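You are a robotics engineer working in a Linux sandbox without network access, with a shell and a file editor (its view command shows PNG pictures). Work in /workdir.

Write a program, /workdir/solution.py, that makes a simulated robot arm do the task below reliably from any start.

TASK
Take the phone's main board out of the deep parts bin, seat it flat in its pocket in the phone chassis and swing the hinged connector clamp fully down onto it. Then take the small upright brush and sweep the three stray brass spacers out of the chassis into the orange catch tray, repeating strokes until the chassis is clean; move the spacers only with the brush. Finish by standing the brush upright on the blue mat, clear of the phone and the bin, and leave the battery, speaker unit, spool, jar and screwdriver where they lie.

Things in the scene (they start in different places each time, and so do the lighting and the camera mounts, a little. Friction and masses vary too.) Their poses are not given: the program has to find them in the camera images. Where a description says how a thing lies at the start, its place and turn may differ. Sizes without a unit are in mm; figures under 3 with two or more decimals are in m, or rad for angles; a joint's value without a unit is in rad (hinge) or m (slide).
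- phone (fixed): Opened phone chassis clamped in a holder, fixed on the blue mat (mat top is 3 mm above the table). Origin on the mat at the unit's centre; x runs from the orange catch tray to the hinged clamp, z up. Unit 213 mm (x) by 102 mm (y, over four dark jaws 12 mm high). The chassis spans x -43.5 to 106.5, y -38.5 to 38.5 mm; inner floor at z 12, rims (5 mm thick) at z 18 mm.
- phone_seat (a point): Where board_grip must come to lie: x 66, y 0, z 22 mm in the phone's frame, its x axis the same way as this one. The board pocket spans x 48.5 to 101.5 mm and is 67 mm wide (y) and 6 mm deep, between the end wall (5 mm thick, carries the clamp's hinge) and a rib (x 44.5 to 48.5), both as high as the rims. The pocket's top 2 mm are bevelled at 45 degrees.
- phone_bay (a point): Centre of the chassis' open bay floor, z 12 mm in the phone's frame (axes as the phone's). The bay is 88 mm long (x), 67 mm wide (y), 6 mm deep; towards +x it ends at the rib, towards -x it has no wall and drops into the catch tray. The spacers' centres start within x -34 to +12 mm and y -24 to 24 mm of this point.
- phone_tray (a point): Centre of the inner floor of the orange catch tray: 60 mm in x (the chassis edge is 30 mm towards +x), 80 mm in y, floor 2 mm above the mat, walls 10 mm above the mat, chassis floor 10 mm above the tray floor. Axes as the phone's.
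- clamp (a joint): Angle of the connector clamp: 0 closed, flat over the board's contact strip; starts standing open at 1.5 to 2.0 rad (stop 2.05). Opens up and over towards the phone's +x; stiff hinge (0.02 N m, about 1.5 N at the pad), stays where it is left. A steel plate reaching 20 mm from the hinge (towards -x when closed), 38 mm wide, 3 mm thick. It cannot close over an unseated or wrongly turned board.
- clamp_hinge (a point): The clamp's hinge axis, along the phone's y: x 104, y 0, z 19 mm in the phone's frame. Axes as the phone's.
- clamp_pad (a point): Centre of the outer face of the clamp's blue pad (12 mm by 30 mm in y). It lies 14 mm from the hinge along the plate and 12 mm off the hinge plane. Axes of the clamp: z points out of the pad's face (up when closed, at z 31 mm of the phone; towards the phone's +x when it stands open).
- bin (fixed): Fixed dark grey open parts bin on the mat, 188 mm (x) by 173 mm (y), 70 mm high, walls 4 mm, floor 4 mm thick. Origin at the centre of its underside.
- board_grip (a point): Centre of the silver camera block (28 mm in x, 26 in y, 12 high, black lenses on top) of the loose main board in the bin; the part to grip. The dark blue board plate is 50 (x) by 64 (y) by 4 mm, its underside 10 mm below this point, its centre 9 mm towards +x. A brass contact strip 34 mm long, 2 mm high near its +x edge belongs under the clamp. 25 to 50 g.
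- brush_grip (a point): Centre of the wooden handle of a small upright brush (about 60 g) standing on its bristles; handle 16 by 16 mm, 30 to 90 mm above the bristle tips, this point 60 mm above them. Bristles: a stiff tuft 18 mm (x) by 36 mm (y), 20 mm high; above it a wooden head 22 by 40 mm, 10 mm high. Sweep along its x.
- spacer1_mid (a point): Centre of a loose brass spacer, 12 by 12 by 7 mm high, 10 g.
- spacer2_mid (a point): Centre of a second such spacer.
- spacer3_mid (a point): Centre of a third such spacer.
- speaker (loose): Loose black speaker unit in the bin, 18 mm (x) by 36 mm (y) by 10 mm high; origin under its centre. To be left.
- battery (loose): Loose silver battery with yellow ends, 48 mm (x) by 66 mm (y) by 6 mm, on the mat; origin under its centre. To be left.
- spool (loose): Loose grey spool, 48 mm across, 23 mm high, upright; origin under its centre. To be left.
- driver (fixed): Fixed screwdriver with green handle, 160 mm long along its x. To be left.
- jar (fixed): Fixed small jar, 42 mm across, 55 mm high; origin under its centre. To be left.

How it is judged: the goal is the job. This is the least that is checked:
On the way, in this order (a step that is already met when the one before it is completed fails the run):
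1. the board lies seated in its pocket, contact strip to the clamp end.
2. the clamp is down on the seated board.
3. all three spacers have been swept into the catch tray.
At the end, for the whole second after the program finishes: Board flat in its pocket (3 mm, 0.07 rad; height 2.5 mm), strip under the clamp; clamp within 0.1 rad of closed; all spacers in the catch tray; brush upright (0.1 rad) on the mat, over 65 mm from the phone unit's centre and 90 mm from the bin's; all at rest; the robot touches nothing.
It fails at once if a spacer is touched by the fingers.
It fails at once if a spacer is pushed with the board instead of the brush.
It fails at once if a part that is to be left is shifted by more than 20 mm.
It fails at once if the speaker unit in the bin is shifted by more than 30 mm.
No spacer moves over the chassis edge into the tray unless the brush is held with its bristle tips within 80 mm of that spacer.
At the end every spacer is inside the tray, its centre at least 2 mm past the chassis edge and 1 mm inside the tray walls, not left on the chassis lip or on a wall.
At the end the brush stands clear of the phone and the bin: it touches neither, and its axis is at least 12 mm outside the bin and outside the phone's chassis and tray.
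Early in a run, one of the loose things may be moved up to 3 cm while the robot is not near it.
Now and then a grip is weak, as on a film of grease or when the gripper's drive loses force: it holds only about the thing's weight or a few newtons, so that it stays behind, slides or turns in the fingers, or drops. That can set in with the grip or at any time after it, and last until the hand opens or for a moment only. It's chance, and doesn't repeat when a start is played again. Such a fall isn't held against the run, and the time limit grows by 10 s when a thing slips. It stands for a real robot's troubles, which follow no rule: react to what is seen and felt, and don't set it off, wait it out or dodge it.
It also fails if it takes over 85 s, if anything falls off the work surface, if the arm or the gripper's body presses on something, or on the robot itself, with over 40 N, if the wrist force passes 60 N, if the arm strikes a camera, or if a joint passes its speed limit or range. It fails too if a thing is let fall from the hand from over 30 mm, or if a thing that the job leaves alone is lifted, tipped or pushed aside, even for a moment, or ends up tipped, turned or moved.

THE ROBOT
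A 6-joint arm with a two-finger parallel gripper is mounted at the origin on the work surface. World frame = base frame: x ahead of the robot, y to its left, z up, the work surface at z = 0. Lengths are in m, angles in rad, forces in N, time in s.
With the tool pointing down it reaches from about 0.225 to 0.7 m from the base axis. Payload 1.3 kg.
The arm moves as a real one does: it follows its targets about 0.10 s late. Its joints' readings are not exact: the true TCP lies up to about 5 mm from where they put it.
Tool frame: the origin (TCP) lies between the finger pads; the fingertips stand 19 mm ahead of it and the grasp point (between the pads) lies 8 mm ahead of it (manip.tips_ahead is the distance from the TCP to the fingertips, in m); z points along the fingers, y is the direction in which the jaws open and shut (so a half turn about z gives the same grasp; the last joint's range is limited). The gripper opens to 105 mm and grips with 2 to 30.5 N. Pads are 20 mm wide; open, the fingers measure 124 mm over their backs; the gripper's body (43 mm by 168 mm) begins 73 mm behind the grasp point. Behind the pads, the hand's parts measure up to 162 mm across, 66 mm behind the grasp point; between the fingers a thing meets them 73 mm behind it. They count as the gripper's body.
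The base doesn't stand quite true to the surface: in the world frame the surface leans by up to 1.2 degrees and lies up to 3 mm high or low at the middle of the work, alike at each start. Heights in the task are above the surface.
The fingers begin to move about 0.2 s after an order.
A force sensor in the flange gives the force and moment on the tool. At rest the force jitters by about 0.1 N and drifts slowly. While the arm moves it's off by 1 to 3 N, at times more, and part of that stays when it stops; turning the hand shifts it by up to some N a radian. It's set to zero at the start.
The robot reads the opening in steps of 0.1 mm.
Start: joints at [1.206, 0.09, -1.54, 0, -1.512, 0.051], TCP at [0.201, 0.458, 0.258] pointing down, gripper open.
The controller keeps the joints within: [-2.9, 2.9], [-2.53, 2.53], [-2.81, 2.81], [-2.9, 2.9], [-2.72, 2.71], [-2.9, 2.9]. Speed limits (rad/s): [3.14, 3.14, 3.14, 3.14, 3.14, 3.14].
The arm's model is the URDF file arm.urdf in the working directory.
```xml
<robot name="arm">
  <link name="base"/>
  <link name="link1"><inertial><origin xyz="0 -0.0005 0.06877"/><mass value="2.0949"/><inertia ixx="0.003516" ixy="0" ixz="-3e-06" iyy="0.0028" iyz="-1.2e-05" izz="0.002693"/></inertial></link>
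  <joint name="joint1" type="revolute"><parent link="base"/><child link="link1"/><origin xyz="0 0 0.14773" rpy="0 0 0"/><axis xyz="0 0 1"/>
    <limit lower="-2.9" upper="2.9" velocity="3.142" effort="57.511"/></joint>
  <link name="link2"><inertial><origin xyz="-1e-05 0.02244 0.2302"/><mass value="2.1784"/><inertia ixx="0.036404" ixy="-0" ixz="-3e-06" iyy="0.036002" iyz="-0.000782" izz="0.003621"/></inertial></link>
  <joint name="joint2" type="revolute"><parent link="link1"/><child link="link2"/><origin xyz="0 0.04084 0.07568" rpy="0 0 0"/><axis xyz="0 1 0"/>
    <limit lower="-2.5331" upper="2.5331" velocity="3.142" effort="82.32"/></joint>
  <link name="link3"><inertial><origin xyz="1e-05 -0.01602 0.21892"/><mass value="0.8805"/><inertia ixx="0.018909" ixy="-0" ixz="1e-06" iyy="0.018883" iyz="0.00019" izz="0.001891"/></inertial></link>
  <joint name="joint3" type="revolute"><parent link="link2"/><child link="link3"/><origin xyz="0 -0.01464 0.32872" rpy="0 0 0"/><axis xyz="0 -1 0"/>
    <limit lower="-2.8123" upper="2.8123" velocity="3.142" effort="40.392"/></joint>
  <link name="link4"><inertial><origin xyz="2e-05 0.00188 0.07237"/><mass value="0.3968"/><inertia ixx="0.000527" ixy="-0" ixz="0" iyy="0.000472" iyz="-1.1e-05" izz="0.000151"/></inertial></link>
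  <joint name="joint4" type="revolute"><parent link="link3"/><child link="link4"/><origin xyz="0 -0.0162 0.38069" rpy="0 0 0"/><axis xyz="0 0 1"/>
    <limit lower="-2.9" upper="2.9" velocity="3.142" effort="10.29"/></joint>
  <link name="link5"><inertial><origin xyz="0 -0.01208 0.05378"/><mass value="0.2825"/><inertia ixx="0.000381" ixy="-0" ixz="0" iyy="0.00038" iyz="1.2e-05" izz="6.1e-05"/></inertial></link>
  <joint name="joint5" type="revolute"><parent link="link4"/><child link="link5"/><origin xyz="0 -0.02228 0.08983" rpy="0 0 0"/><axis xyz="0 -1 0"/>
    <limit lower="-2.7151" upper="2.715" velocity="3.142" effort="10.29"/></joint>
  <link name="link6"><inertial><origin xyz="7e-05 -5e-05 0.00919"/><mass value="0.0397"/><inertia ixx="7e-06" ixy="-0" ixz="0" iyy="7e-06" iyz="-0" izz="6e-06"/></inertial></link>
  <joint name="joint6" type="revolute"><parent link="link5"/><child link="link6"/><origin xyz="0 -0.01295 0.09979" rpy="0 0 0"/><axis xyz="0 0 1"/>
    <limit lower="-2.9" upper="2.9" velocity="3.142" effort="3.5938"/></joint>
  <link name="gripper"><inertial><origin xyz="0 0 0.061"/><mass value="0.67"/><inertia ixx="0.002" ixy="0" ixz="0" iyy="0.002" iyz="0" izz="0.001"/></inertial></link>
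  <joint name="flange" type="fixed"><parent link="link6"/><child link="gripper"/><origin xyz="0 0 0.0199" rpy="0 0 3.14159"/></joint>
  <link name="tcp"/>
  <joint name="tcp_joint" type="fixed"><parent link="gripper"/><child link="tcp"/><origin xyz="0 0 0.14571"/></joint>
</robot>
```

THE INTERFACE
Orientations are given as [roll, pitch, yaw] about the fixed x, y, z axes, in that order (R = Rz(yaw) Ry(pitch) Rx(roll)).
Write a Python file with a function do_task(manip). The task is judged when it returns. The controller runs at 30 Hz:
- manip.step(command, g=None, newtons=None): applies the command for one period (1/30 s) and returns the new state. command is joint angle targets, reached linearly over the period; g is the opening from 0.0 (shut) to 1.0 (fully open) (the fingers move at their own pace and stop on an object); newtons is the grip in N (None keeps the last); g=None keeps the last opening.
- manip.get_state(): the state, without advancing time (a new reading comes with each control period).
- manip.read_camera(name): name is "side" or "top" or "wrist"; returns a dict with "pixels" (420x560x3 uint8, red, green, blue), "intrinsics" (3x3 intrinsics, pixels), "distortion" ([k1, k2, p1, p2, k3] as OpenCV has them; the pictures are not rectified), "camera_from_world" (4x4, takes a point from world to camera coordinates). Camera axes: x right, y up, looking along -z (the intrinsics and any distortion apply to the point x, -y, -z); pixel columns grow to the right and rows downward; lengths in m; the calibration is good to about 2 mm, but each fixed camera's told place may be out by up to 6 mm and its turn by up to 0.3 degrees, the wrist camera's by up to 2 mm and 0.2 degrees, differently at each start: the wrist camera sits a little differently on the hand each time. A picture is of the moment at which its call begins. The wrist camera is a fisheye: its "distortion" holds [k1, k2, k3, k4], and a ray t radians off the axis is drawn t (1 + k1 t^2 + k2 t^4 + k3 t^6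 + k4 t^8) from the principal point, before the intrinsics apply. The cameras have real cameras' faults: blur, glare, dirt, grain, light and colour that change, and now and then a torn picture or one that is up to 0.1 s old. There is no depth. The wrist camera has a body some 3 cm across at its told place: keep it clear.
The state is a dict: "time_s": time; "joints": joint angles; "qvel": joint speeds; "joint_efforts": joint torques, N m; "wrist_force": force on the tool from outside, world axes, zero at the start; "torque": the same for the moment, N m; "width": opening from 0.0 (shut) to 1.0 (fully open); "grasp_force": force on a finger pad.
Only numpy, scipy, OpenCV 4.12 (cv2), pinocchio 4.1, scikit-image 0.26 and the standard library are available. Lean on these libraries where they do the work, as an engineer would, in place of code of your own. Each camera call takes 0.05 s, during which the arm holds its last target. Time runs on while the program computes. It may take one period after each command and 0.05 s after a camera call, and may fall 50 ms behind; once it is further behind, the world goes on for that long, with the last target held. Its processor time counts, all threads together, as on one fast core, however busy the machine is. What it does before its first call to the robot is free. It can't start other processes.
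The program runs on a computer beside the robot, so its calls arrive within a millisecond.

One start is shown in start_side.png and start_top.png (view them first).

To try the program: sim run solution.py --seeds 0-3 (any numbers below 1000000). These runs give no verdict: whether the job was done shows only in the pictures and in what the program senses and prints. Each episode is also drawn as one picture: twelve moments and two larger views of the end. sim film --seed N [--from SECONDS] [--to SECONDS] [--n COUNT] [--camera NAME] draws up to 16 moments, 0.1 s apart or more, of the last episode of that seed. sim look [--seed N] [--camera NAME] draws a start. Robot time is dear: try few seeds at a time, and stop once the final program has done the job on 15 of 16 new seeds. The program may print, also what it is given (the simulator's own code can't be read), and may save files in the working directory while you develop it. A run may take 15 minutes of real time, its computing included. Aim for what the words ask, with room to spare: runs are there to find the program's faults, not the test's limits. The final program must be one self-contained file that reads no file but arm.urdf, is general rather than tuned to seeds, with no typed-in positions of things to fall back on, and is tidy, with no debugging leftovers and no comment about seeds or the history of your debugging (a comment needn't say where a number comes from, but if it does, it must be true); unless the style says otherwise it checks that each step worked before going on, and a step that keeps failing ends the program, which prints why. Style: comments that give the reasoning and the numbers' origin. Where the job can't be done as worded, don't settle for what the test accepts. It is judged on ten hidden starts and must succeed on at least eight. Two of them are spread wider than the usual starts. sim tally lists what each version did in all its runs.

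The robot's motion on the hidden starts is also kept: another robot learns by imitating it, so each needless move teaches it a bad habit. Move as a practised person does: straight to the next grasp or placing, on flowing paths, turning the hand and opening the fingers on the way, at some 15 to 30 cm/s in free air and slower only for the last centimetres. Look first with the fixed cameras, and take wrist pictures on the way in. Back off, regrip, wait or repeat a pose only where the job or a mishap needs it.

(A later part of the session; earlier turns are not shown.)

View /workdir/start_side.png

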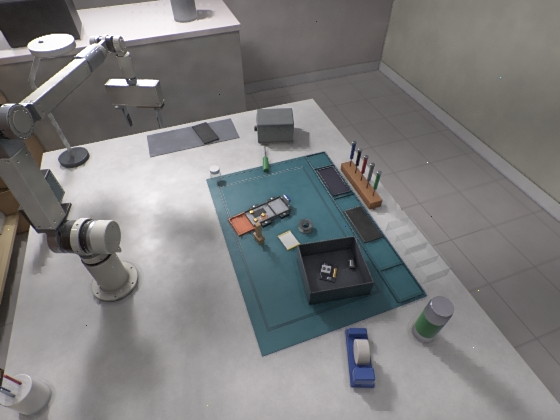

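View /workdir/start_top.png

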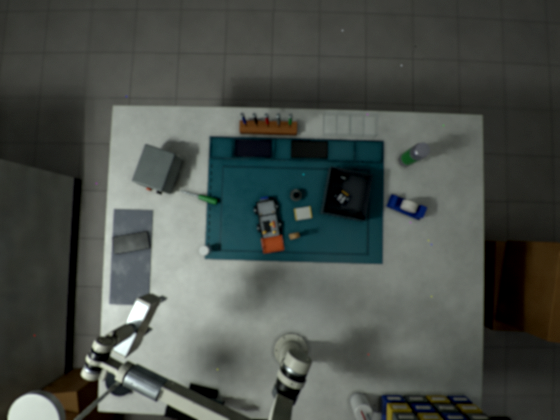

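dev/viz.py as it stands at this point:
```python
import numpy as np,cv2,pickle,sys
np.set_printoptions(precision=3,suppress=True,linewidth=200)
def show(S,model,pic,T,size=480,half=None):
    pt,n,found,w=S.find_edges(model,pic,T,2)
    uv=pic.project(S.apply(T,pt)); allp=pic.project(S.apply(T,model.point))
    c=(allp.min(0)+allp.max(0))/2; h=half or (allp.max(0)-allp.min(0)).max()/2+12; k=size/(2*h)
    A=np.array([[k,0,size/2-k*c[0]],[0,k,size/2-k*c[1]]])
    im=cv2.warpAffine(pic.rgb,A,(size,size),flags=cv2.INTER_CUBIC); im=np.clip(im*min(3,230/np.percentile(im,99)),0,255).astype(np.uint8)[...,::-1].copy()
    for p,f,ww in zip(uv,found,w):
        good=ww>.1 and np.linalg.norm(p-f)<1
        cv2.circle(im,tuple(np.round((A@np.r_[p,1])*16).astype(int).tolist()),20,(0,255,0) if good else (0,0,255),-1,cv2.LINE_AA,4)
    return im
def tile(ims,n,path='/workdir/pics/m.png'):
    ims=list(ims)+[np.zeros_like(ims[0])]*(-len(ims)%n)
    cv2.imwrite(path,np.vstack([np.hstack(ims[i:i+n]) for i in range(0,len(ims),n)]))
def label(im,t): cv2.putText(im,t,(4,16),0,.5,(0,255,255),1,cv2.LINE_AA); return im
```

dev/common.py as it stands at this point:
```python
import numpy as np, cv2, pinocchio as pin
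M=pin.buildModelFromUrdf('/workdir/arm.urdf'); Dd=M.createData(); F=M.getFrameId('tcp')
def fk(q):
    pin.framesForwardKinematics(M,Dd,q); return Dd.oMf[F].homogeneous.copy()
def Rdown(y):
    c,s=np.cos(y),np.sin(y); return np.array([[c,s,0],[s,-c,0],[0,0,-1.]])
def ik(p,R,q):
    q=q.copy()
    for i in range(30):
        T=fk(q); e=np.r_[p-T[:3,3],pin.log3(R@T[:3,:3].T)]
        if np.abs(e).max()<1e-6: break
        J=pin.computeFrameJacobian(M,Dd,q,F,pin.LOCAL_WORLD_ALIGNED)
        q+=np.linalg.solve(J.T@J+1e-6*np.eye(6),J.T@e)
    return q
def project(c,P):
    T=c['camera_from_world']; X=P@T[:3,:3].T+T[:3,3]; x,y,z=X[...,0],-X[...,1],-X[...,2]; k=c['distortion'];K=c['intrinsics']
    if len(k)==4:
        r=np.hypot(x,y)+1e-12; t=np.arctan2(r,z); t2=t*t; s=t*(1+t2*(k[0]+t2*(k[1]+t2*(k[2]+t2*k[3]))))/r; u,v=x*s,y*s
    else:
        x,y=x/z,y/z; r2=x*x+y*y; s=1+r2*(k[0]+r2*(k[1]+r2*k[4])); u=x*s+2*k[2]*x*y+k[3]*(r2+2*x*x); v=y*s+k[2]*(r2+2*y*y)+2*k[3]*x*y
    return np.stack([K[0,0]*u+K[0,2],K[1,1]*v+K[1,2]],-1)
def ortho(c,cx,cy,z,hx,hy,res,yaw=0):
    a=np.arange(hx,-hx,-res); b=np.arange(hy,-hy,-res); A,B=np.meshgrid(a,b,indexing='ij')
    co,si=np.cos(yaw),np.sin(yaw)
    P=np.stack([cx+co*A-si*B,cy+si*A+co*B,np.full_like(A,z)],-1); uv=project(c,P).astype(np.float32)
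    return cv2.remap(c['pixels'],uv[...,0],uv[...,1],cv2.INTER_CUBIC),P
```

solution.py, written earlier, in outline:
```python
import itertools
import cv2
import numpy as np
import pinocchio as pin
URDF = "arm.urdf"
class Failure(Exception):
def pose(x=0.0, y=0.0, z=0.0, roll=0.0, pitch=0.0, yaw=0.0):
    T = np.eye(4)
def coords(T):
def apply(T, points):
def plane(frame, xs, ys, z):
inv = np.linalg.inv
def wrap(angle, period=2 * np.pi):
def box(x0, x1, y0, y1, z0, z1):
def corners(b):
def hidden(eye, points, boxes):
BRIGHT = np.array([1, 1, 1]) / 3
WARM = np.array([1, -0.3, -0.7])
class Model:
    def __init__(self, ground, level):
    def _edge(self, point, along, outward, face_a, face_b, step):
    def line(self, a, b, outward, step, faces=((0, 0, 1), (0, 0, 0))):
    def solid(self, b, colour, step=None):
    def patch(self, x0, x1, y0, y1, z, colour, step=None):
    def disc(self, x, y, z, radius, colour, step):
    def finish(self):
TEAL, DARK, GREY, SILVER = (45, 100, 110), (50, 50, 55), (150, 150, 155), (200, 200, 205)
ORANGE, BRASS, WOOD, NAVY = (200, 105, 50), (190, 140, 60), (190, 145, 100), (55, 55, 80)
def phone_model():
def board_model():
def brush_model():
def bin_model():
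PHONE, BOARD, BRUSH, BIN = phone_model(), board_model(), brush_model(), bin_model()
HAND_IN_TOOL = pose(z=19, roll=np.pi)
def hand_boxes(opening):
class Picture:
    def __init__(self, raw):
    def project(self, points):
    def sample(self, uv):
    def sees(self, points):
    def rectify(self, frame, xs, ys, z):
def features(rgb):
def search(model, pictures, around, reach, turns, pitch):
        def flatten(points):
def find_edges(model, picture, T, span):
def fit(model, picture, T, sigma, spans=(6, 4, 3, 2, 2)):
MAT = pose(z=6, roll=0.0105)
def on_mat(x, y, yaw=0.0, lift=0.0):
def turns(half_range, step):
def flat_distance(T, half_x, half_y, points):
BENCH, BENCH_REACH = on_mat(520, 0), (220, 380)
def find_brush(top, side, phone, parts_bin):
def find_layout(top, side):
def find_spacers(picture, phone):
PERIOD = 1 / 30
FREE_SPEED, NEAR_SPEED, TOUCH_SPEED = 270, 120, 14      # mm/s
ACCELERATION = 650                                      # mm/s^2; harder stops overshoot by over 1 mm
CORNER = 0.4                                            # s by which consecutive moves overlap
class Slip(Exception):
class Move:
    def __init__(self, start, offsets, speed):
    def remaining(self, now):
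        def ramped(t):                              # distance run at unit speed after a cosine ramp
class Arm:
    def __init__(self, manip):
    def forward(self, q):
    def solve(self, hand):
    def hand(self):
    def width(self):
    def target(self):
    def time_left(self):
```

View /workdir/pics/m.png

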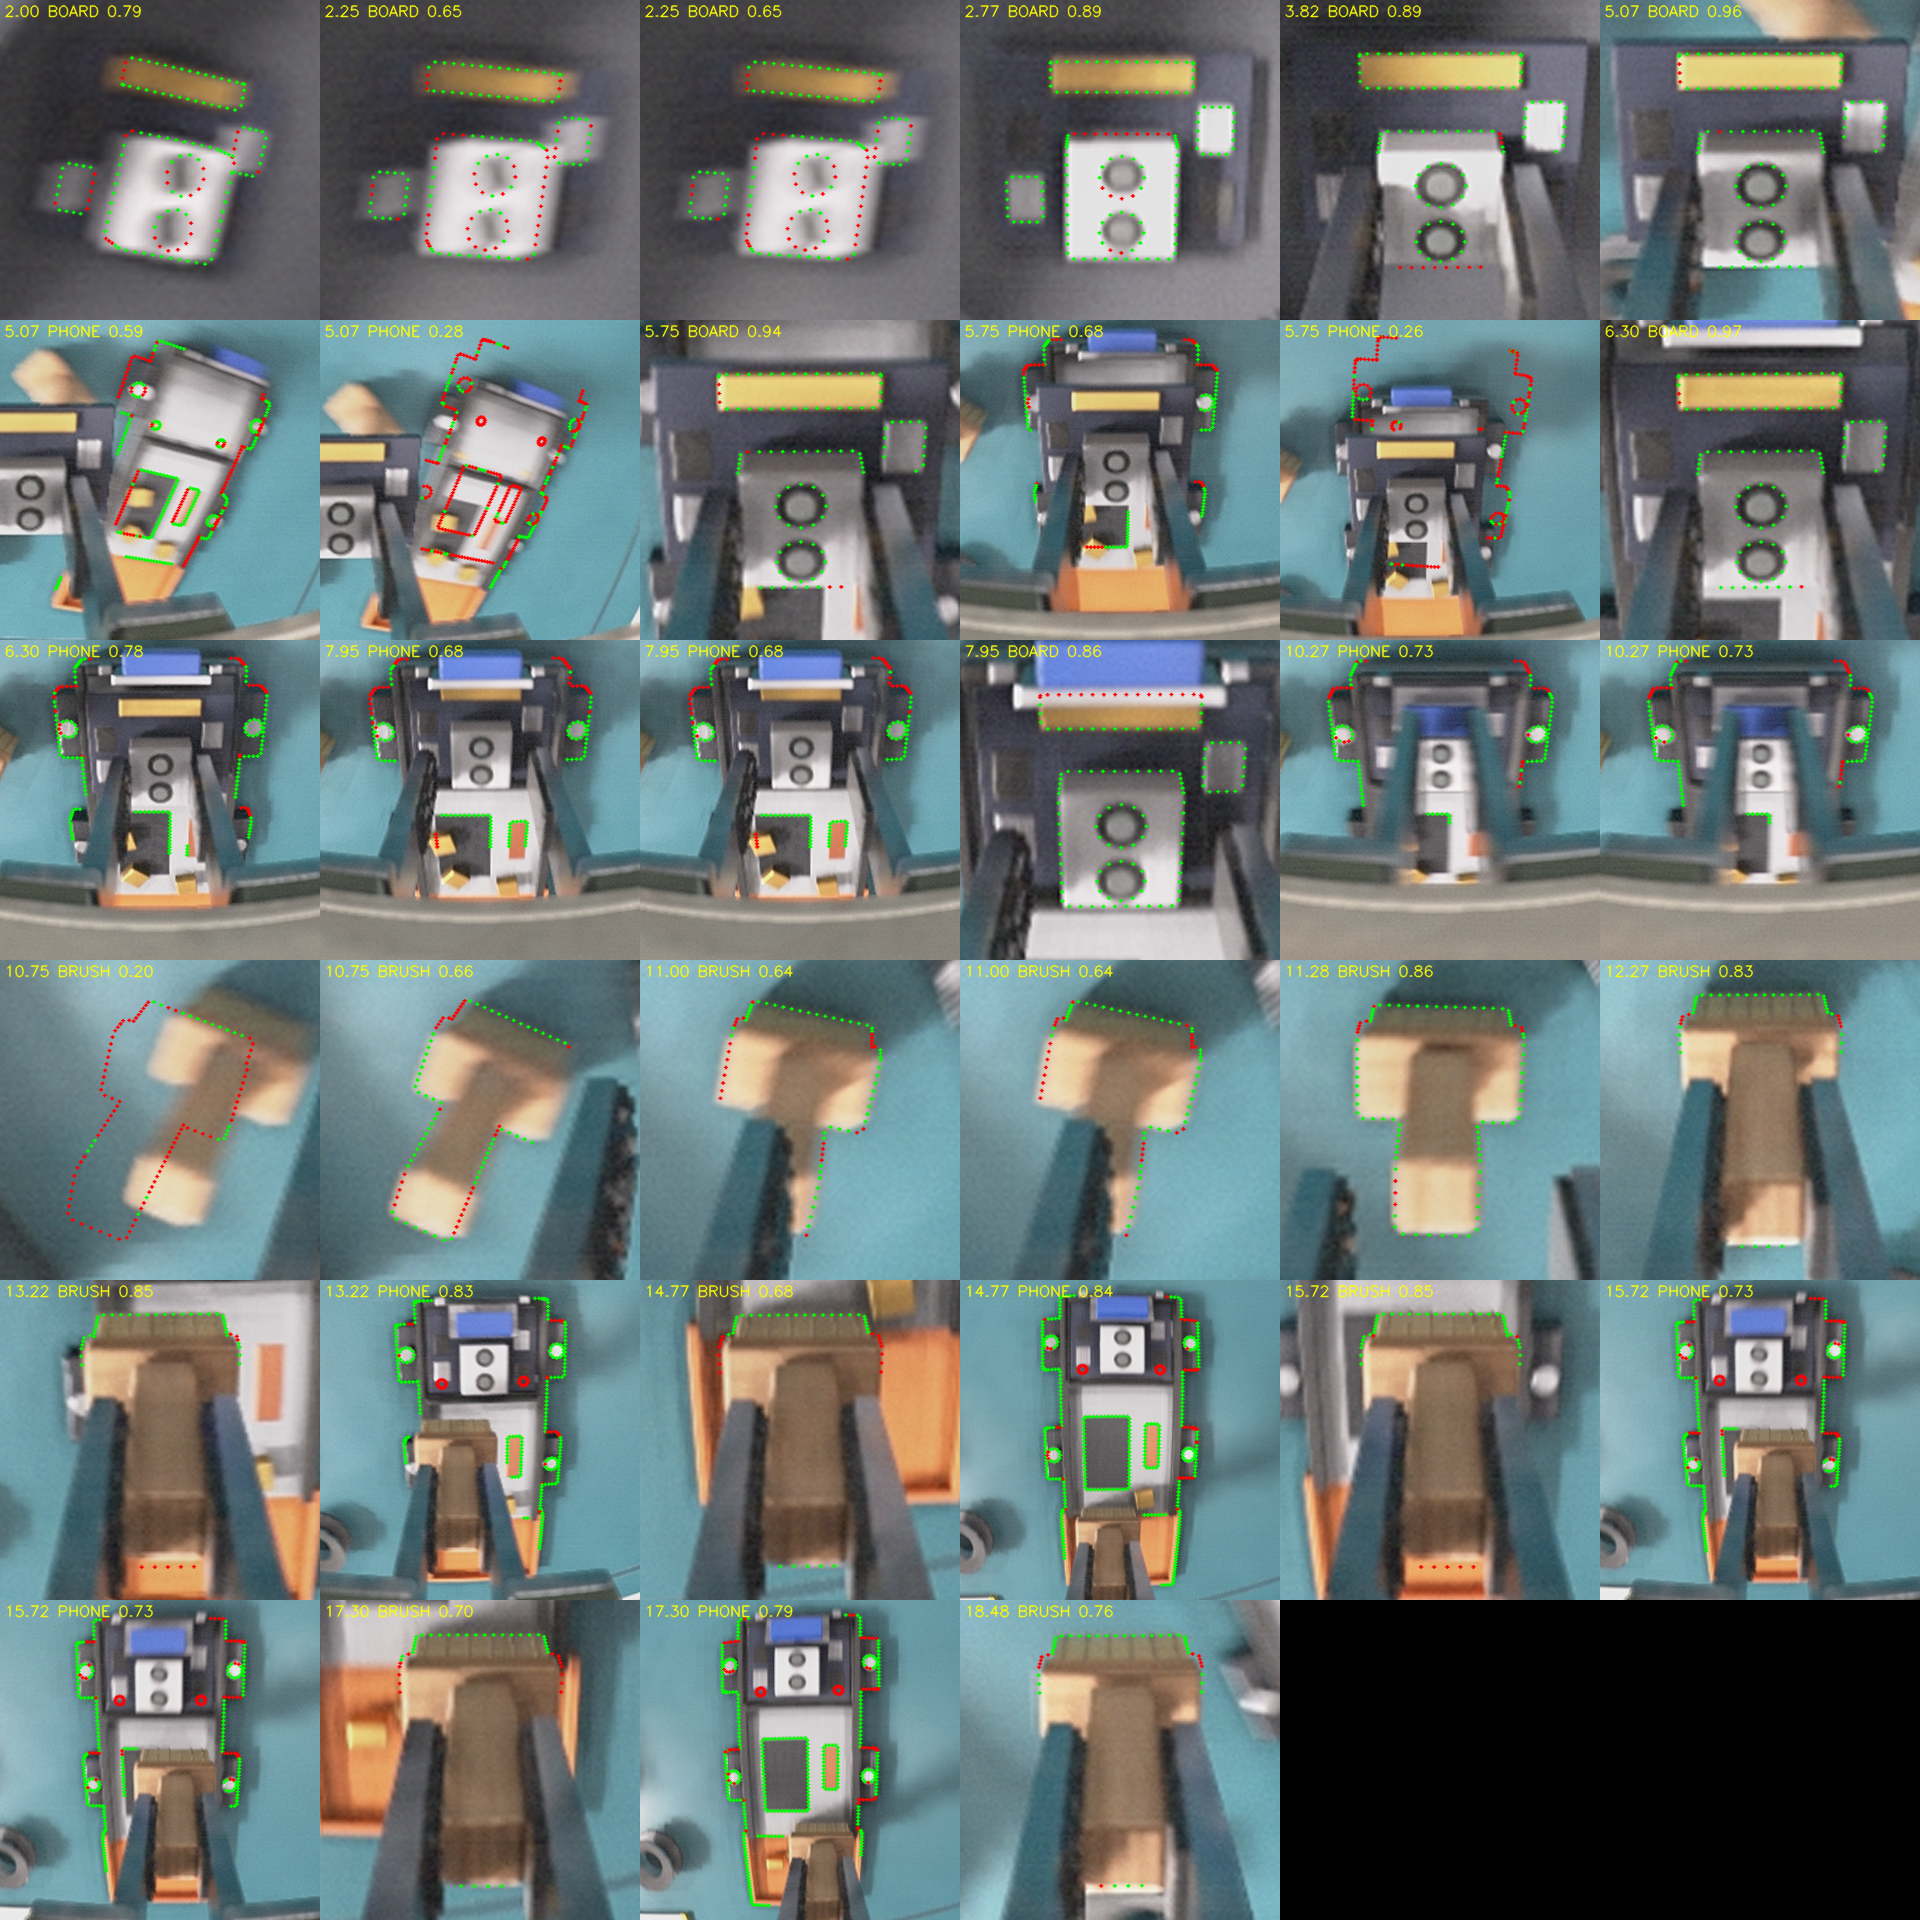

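```bash
cd /workdir; cat > dev/idn.py <<'E'
import sys; sys.path.insert(0,'dev')
from viz import *
D=pickle.load(open(f'data/run_{sys.argv[1]}.pkl','rb')); st=D['steps']
t=np.array([s[2]['time_s'] for s in st]); qc=np.array([s[0] for s in st]); qm=np.array([s[2]['joints'] for s in st]); v=np.array([s[2]['qvel'] for s in st])
tt=[];qq=[]
for i in range(len(t)):
    if i and t[i]-t[i-1]>.04: tt.append(t[i]-1/30); qq.append(qc[i-1])
    tt.append(t[i]); qq.append(qc[i])
qq=np.array(qq); g=np.arange(0,t[-1],.002); G=np.array([np.interp(g,tt,qq[:,j]) for j in range(6)]).T
from scipy.ndimage import gaussian_filter1d as gf
G=gf(G,12,axis=0,mode='nearest')
ref=np.array([np.interp(t-.1,g,G[:,j]) for j in range(6)]).T
vr=np.array([np.interp(t-.1,g,np.gradient(G[:,j],.002)) for j in range(6)]).T
im=np.full((1200,2000,3),255,np.uint8)
for j in range(6):
    y0=100+200*j; cv2.line(im,(0,y0),(2000,y0),(180,180,180))
    for k in (-5,5): cv2.line(im,(0,y0+k*10),(2000,y0+k*10),(230,230,230))
    for y,c in (((ref-qm)[:,j]*1e4,(0,0,255)),(np.tanh(vr[:,j]*10)*80,(255,0,0))):
        cv2.polylines(im,[np.c_[t*2000/t[-1],y0-y].astype(np.int32)],False,c,1,cv2.LINE_AA)
cv2.imwrite('pics/m.png',im); print(np.sqrt(((ref-qm)**2).mean(0))*1e3)
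E
python3 dev/idn.py 0
```

View /workdir/pics/m.png

```text
[1.825 2.956 2.591 0.629 1.437 3.02 ]
```

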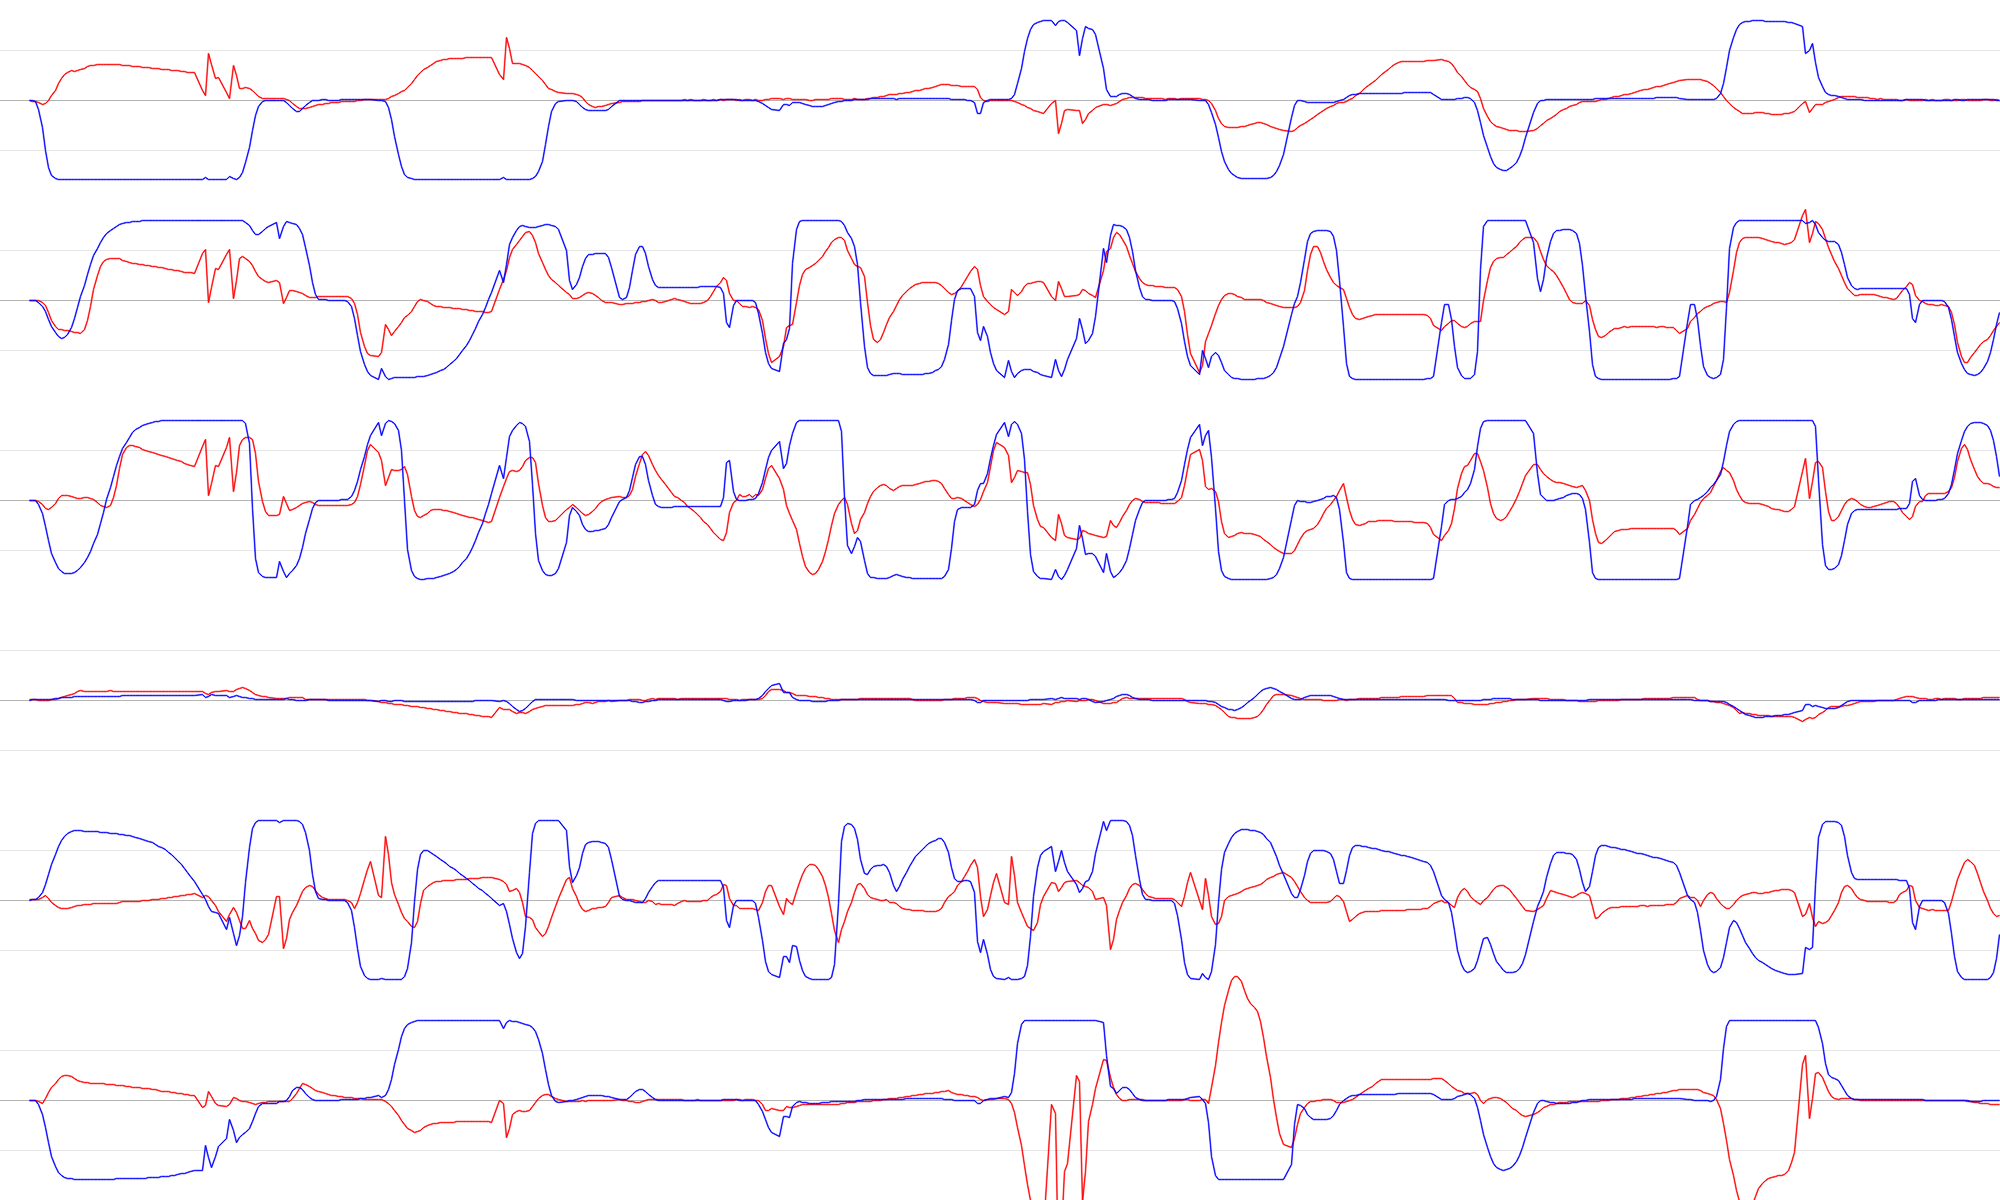

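```bash
cd /workdir; cat > dev/idn2.py <<'E'
import sys; sys.path.insert(0,'dev')
from viz import *
from scipy.optimize import least_squares
from scipy.signal import lfilter
runs=[pickle.load(open(f'data/run_{s}.pkl','rb'))['steps'] for s in sys.argv[1:]]+[[(q,0,s) for q,s in pickle.load(open(f'data/survey_{k}.pkl','rb'))[1]] for k in (0,1)]
R=[]
for st in runs:
    t=np.array([s[2]['time_s'] for s in st]); qc=np.array([s[0] for s in st]); qm=np.array([s[2]['joints'] for s in st]); v=np.array([s[2]['qvel'] for s in st])
    tt=[];qq=[]
    for i in range(len(t)):
        if i and t[i]-t[i-1]>.04: tt.append(t[i]-1/30); qq.append(qc[i-1])
        tt.append(t[i]); qq.append(qc[i])
    ok=np.array([abs(s[2]['wrist_force'][2])<2.5 for s in st])
    R.append((t,np.array(tt),np.array(qq),qm,v,np.gradient(v,t,axis=0),ok))
for j in range(6):
    def res(p):
        d,a,b,v0,c=p[:5]
        return np.concatenate([(np.interp(t-d,tt,qq[:,j])-qm[:,j]-a*v[:,j]-b*1e-3*np.tanh(v[:,j]/v0)-c*1e-3*ac[:,j])[ok] for t,tt,qq,qm,v,ac,ok in R])*1e3
    o=least_squares(res,[.05,.04,4,.03,0],loss='soft_l1',f_scale=.5); print(j+1,o.x,o.fun.std(),np.median(abs(o.fun)))
    if j<3:
        d,a,b,v0,c=o.x; V=np.concatenate([r[4][r[6],j] for r in R]); E=o.fun+b*np.tanh(V/v0)
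        ed=[-1,-.4,-.2,-.1,-.05,-.02,-.01,-.004,0,.004,.01,.02,.05,.1,.2,.4,1]
        print('   ',[(lo,round(float(np.median(E[(V>lo)&(V<=hi)])),1)) for lo,hi in zip(ed,ed[1:]) if ((V>lo)&(V<=hi)).any()])
E
python3 dev/idn2.py 0 1
```

```text
1 [    0.048     0.521 -1914.694     3.997     1.355] 1.1076361025246364 0.3648022317423961
    [(-1, 235.5), (-0.4, 156.8), (-0.2, 68.3), (-0.1, 34.0), (-0.05, 15.4), (-0.02, 5.4), (-0.01, 2.5), (-0.004, 0.4), (0, -0.3), (0.004, -2.3), (0.01, -4.9), (0.02, -10.2), (0.05, -36.0), (0.1, -66.2), (0.2, -125.4)]
2 [ 0.054  0.056  0.804 -0.142  1.253] 2.5632913554113625 1.2991451940451852
    [(-1, 1.4), (-0.4, 1.6), (-0.2, 1.9), (-0.1, 0.5), (-0.05, -1.3), (-0.02, -1.0), (-0.01, -1.8), (-0.004, -0.2), (0, -0.1), (0.004, -0.1), (0.01, 0.0), (0.02, -0.1), (0.05, -0.4), (0.1, 0.0), (0.2, 0.8), (0.4, -0.7)]
3 [0.048 0.05  0.856 0.006 1.092] 2.4392295668047024 1.682339952326853
    [(-1, -0.8), (-0.4, -0.9), (-0.2, 0.2), (-0.1, -0.3), (-0.05, -0.6), (-0.02, -0.6), (-0.01, -0.6), (-0.004, 0.0), (0, 0.2), (0.004, 1.0), (0.01, 0.7), (0.02, 1.6), (0.05, 1.8), (0.1, 1.6), (0.2, 2.8), (0.4, 0.2)]
4 [ 0.226 -0.139  2.007  0.011  0.982] 0.29694298540664893 0.12268483230352234
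5 [ 0.041  0.053  0.2    0.009 -0.128] 0.7579874889748129 0.3087880435444864
6 [ 0.045  0.046  0.405  0.008 -0.57 ] 0.6941514321938665 0.29498195630162327
```

```bash
cd /workdir; cat > dev/idn3.py <<'E'
import sys; sys.path.insert(0,'dev')
from viz import *; from common import *
st=pickle.load(open(f'data/run_0.pkl','rb'))['steps']
t=np.array([s[2]['time_s'] for s in st]); qc=np.array([s[0] for s in st]); qm=np.array([s[2]['joints'] for s in st]); v=np.array([s[2]['qvel'] for s in st]); tau=np.array([s[2]['joint_efforts'] for s in st])
a=np.gradient(v,t,axis=0); r=tau-np.array([pin.rnea(M,Dd,*x).copy() for x in zip(qm,v,a)])
e=np.array([np.interp(t-.1,t,qc[:,j]) for j in range(6)]).T-qm
im=np.full((1200,2000,3),255,np.uint8)
for j in range(3):
    y0=200+400*j; cv2.line(im,(0,y0),(2000,y0),(180,180,180))
    for y,c in ((e[:,j]*2e4,(0,0,255)),(np.tanh(v[:,j]*20)*150,(255,0,0)),(r[:,j]*25,(0,150,0))):
        cv2.polylines(im,[np.c_[t*2000/t[-1],y0-y].astype(np.int32)],False,c,1,cv2.LINE_AA)
cv2.imwrite('pics/m.png',im)
E
python3 dev/idn3.py
```

View /workdir/pics/m.png

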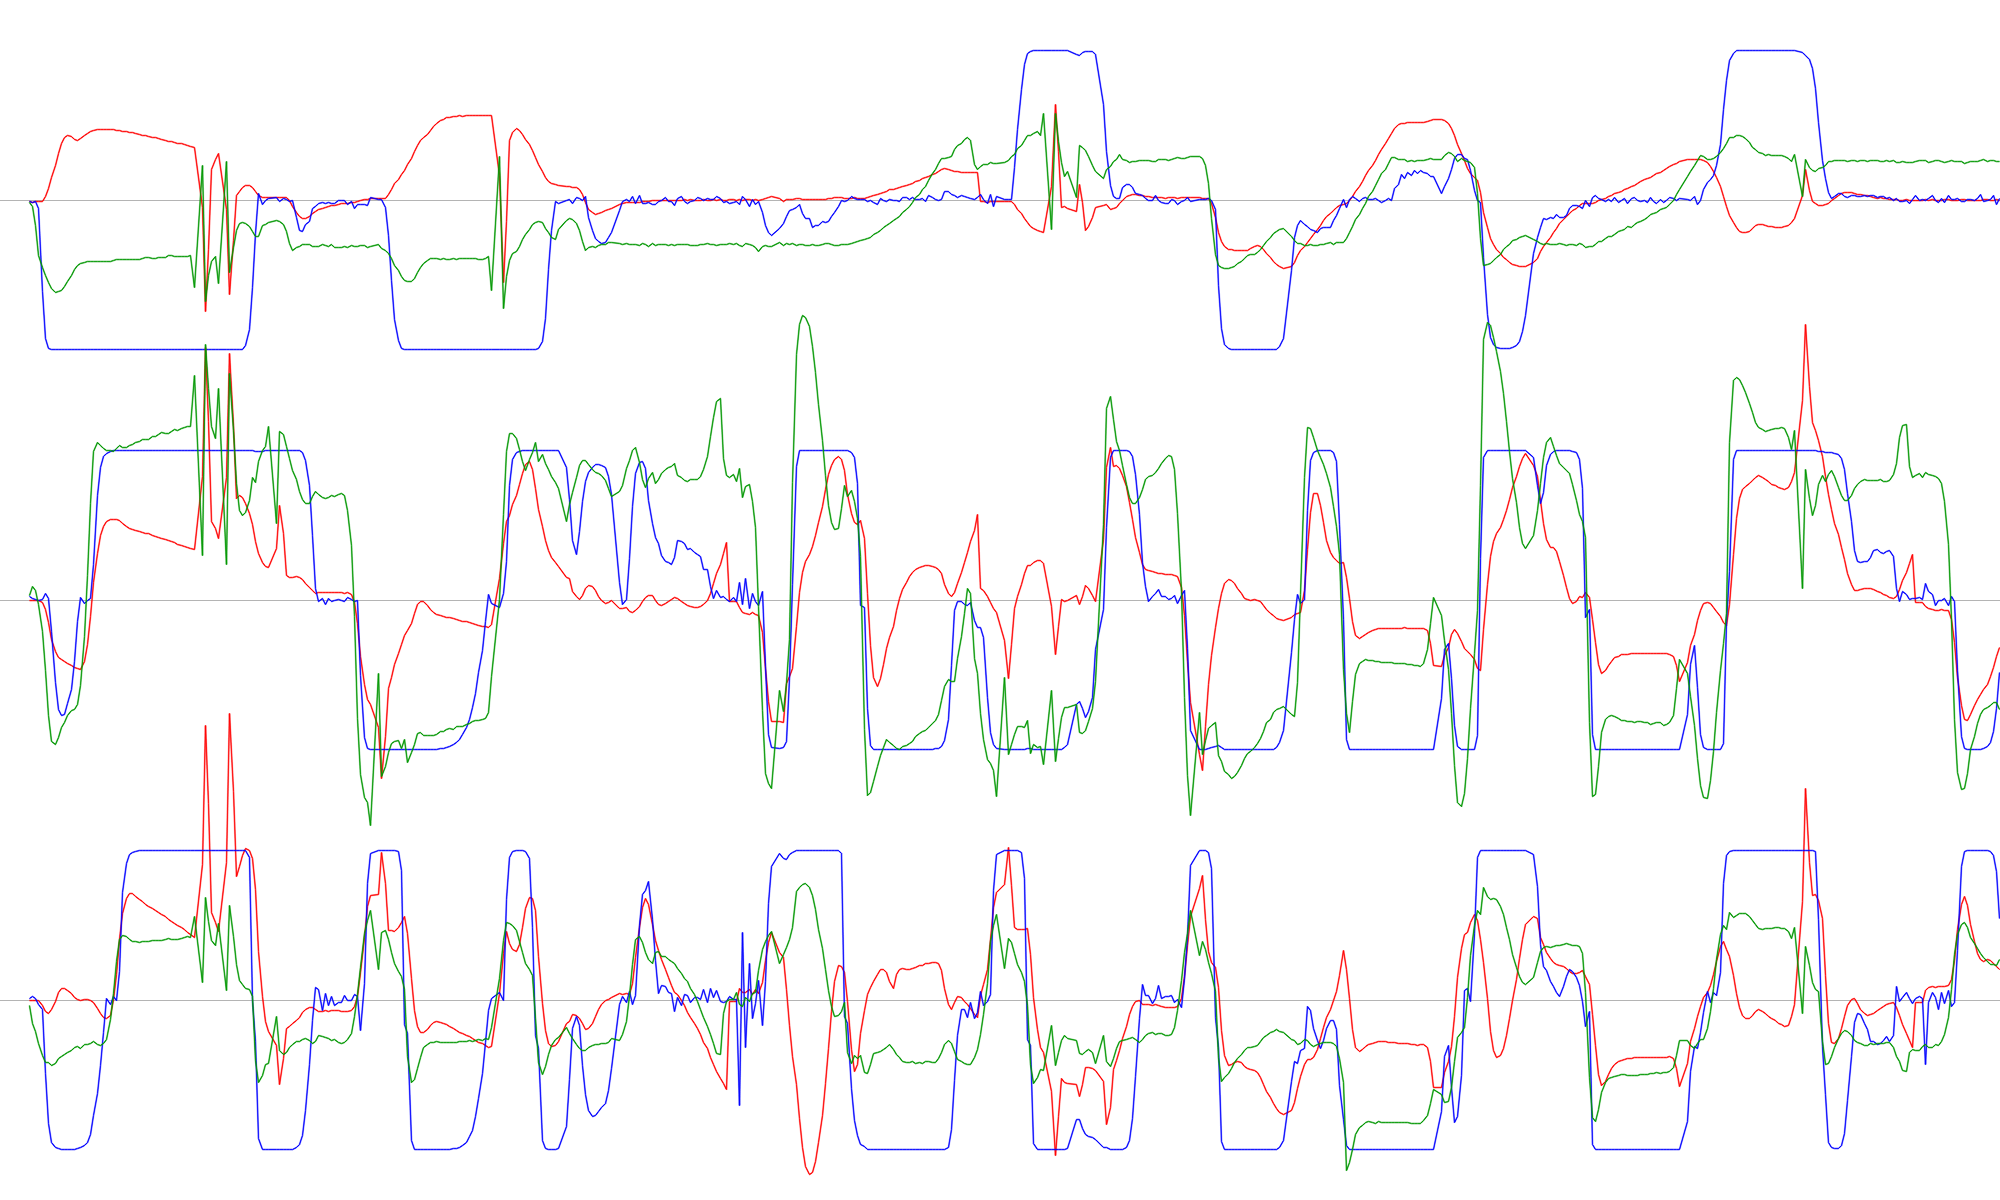

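```bash
cd /workdir; cat > dev/sp.py <<'E'
import sys; sys.path.insert(0,'dev'); sys.path.insert(0,'.')
from viz import *; import solution as S; from common import fk
D=pickle.load(open(f'data/run_{sys.argv[1]}.pkl','rb')); a,b=float(sys.argv[2]),float(sys.argv[3]); ims=[]
for n,st,r in D['pics']:
    if n=='wrist' and a<=st['time_s']<=b: ims.append(label(cv2.resize(r['pixels'][110:380,170:390,::-1],None,fx=2,fy=2,interpolation=cv2.INTER_CUBIC),'%.2f'%st['time_s']))
tile(ims,4)
E
python3 dev/sp.py 0 10 16
python3 - <<'E'
import sys; sys.path.insert(0,'dev'); sys.path.insert(0,'.')
from viz import *; import solution as S; from common import fk
D=pickle.load(open(f'data/run_0.pkl','rb'))
for i,n,T0,(T,met),hand,bl in D['fits']:
    if n!='PHONE': print('%.2f'%D['pics'][i][1]['time_s'],n,S.coords(T),round(S.height(T),1),round(met,2))
E
python3 dev/tr.py 0 11.6 14.9 | awk 'NR%3==0'
```

View /workdir/pics/m.png

```text
2.00 BOARD [620.534 188.633  24.259   0.008  -0.006   0.643] 16.3 0.79
2.25 BOARD [619.22  189.752  25.008   0.008  -0.007   0.649] 17.0 0.65
2.25 BOARD [619.22  189.752  25.008   0.008  -0.007   0.649] 17.0 0.65
2.77 BOARD [619.55  188.207  24.081   0.008  -0.007   0.643] 16.1 0.89
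3.82 BOARD [615.086 186.266  31.509   0.015   0.014   0.644] 23.6 0.89
5.07 BOARD [613.398 -25.969 119.027   0.013  -0.006   0.064] 113.3 0.96
5.75 BOARD [ 612.441 -131.933   72.619    0.01    -0.006   -0.207] 68.0 0.94
6.30 BOARD [ 609.873 -133.724   40.436    0.01    -0.002   -0.21 ] 35.8 0.97
7.95 BOARD [ 613.697 -134.963   27.425    0.02    -0.028   -0.223] 22.8 0.86
10.75 BRUSH [632.559 -19.852   5.712   0.008   0.007  -0.711] -0.1 0.2
10.75 BRUSH [633.303 -39.719   8.087   0.007   0.007  -0.78 ] 2.5 0.66
11.00 BRUSH [633.514 -40.799  10.375   0.006   0.007  -0.786] 4.8 0.64
11.00 BRUSH [633.493 -40.794  10.283   0.006   0.007  -0.787] 4.7 0.64
11.28 BRUSH [633.781 -39.603   9.262   0.006   0.009  -0.788] 3.7 0.86
12.27 BRUSH [628.428 -38.725  10.308  -0.005   0.034  -0.783] 4.7 0.83
13.22 BRUSH [ 585.232 -110.958   47.865    0.008   -0.019   -0.234] 43.0 0.85
14.77 BRUSH [ 504.411 -100.826   20.298    0.007    0.024   -0.212] 15.4 0.68
15.72 BRUSH [ 571.636 -134.72    49.333    0.01    -0.022   -0.216] 44.7 0.85
17.30 BRUSH [ 503.917 -124.702   20.012    0.009    0.026   -0.216] 15.3 0.7
18.48 BRUSH [608.095 -54.456  49.25    0.011   0.009  -0.676] 43.8 0.76
11.67 [633.9 -40.3  58.8] [634.  -40.6  64. ] [  6.9 -17.2  -0.5] 0 34.0 0.0
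11.77 [633.9 -40.3  58.8] [633.9 -40.5  60. ] [  7.  -16.8  -0.3] 0 34.0 0.0
11.87 [633.9 -40.3  58.8] [634.2 -40.5  59.9] [  7.  -16.6  -0.2] 0 26.3 0.0
11.97 [633.9 -40.3  58.8] [634.2 -40.4  59.8] [  7.3 -16.2   0.5] 0 15.8 25.0
12.07 [633.9 -40.3  59.4] [634.2 -40.4  59.8] [  7.6 -16.6   1.2] 0 15.8 25.0
12.17 [633.9 -40.3  66.7] [634.  -40.4  59.8] [  8.1 -16.5  -0.2] 0 15.8 25.0
12.27 [633.9 -40.3  85.8] [630.6 -40.2  61.6] [  6.1 -15.7  -2.8] 0 15.8 25.0
12.42 [633.5 -41.   98.5] [632.3 -40.2  84.6] [  5.3 -14.7  -0.8] 0 15.8 25.0
12.52 [630.6 -45.1  99.7] [633.6 -40.3  96.9] [  7.1 -14.8  -0.7] 0 15.8 25.0
12.62 [624.3 -54.2  99.4] [632.  -43.3 101.4] [  6.7 -14.9   0.5] 0 15.8 25.0
12.72 [615.3 -67.2  99. ] [625.6 -52.2 101.3] [  7.  -15.6  -1.3] 0 15.8 25.0
12.82 [605.6 -81.2  98.6] [616.5 -65.3 100.5] [  7.2 -14.8  -1.1] 0 15.8 25.0
12.92 [596.1 -95.1  98.1] [606.9 -79.5 100.1] [  8.4 -14.   -1.5] 0 15.8 25.0
13.02 [ 588.1 -106.7   97.8] [597.5 -93.5  99.8] [  9.4 -14.4  -1.7] 0 15.8 25.0
13.12 [ 583.4 -113.5   97.6] [ 589.7 -105.2   99.6] [  7.4 -10.5   0.1] 0 15.8 25.0
13.22 [ 581.8 -115.8   97.5] [ 585.2 -111.9   99.6] [  8.4 -11.2  -0.2] 0 15.8 25.0
13.37 [ 581.9 -115.9   95.2] [ 583.5 -114.5   99. ] [  8.4 -10.2  -0.3] 0 15.8 25.0
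13.47 [ 582.2 -116.    87.6] [ 583.7 -114.9   98. ] [ 7.7 -9.8  0.5] 0 15.8 25.0
13.57 [ 582.5 -116.1   79.7] [ 584.  -115.4   91.9] [  8.1 -10.3  -0.3] 0 15.8 25.0
13.67 [ 582.8 -116.2   72.8] [ 583.4 -115.7   81.9] [ 9.1 -9.9 -0.2] 0 15.8 25.0
13.77 [ 582.  -116.    71.5] [ 582.8 -116.    73.7] [  8.4 -10.5  -0.3] 0 15.8 25.0
13.87 [ 574.8 -114.5   71.6] [ 581.9 -115.9   71.5] [ 9.3 -9.5  7.5] 0 15.8 25.0
13.97 [ 566.  -112.7   71.6] [ 575.9 -115.    71.6] [  8.8 -10.4   6.9] 0 15.8 25.0
14.07 [ 557.2 -110.8   71.6] [ 566.9 -113.6   71.6] [ 9.9 -9.8  6. ] 0 15.8 25.0
14.17 [ 548.4 -108.9   71.6] [ 558.  -112.1   71.7] [  9.9 -10.    6.4] 0 15.8 25.0
14.27 [ 539.6 -107.1   71.6] [ 549.1 -110.7   71.7] [  9.5 -11.6   4.8] 0 15.8 25.0
14.37 [ 530.8 -105.2   71.7] [ 540.2 -109.3   71.8] [  9.5 -10.6   5.3] 0 15.8 25.0
14.47 [ 522.  -103.4   71.7] [ 531.4 -107.5   71.8] [ 10.5 -10.5   6. ] 0 15.8 25.0
14.57 [ 513.2 -101.5   71.7] [ 522.6 -105.6   71.9] [ 10.  -11.3   5.7] 0 15.8 25.0
14.67 [504.6 -99.7  71.7] [ 513.8 -103.8   71.9] [  9.8 -10.3   5.7] 0 15.8 25.0
14.77 [501.7 -99.1  71.7] [ 505.8 -102.1   71.9] [  9.6 -10.    6.1] 0 15.8 25.0
```

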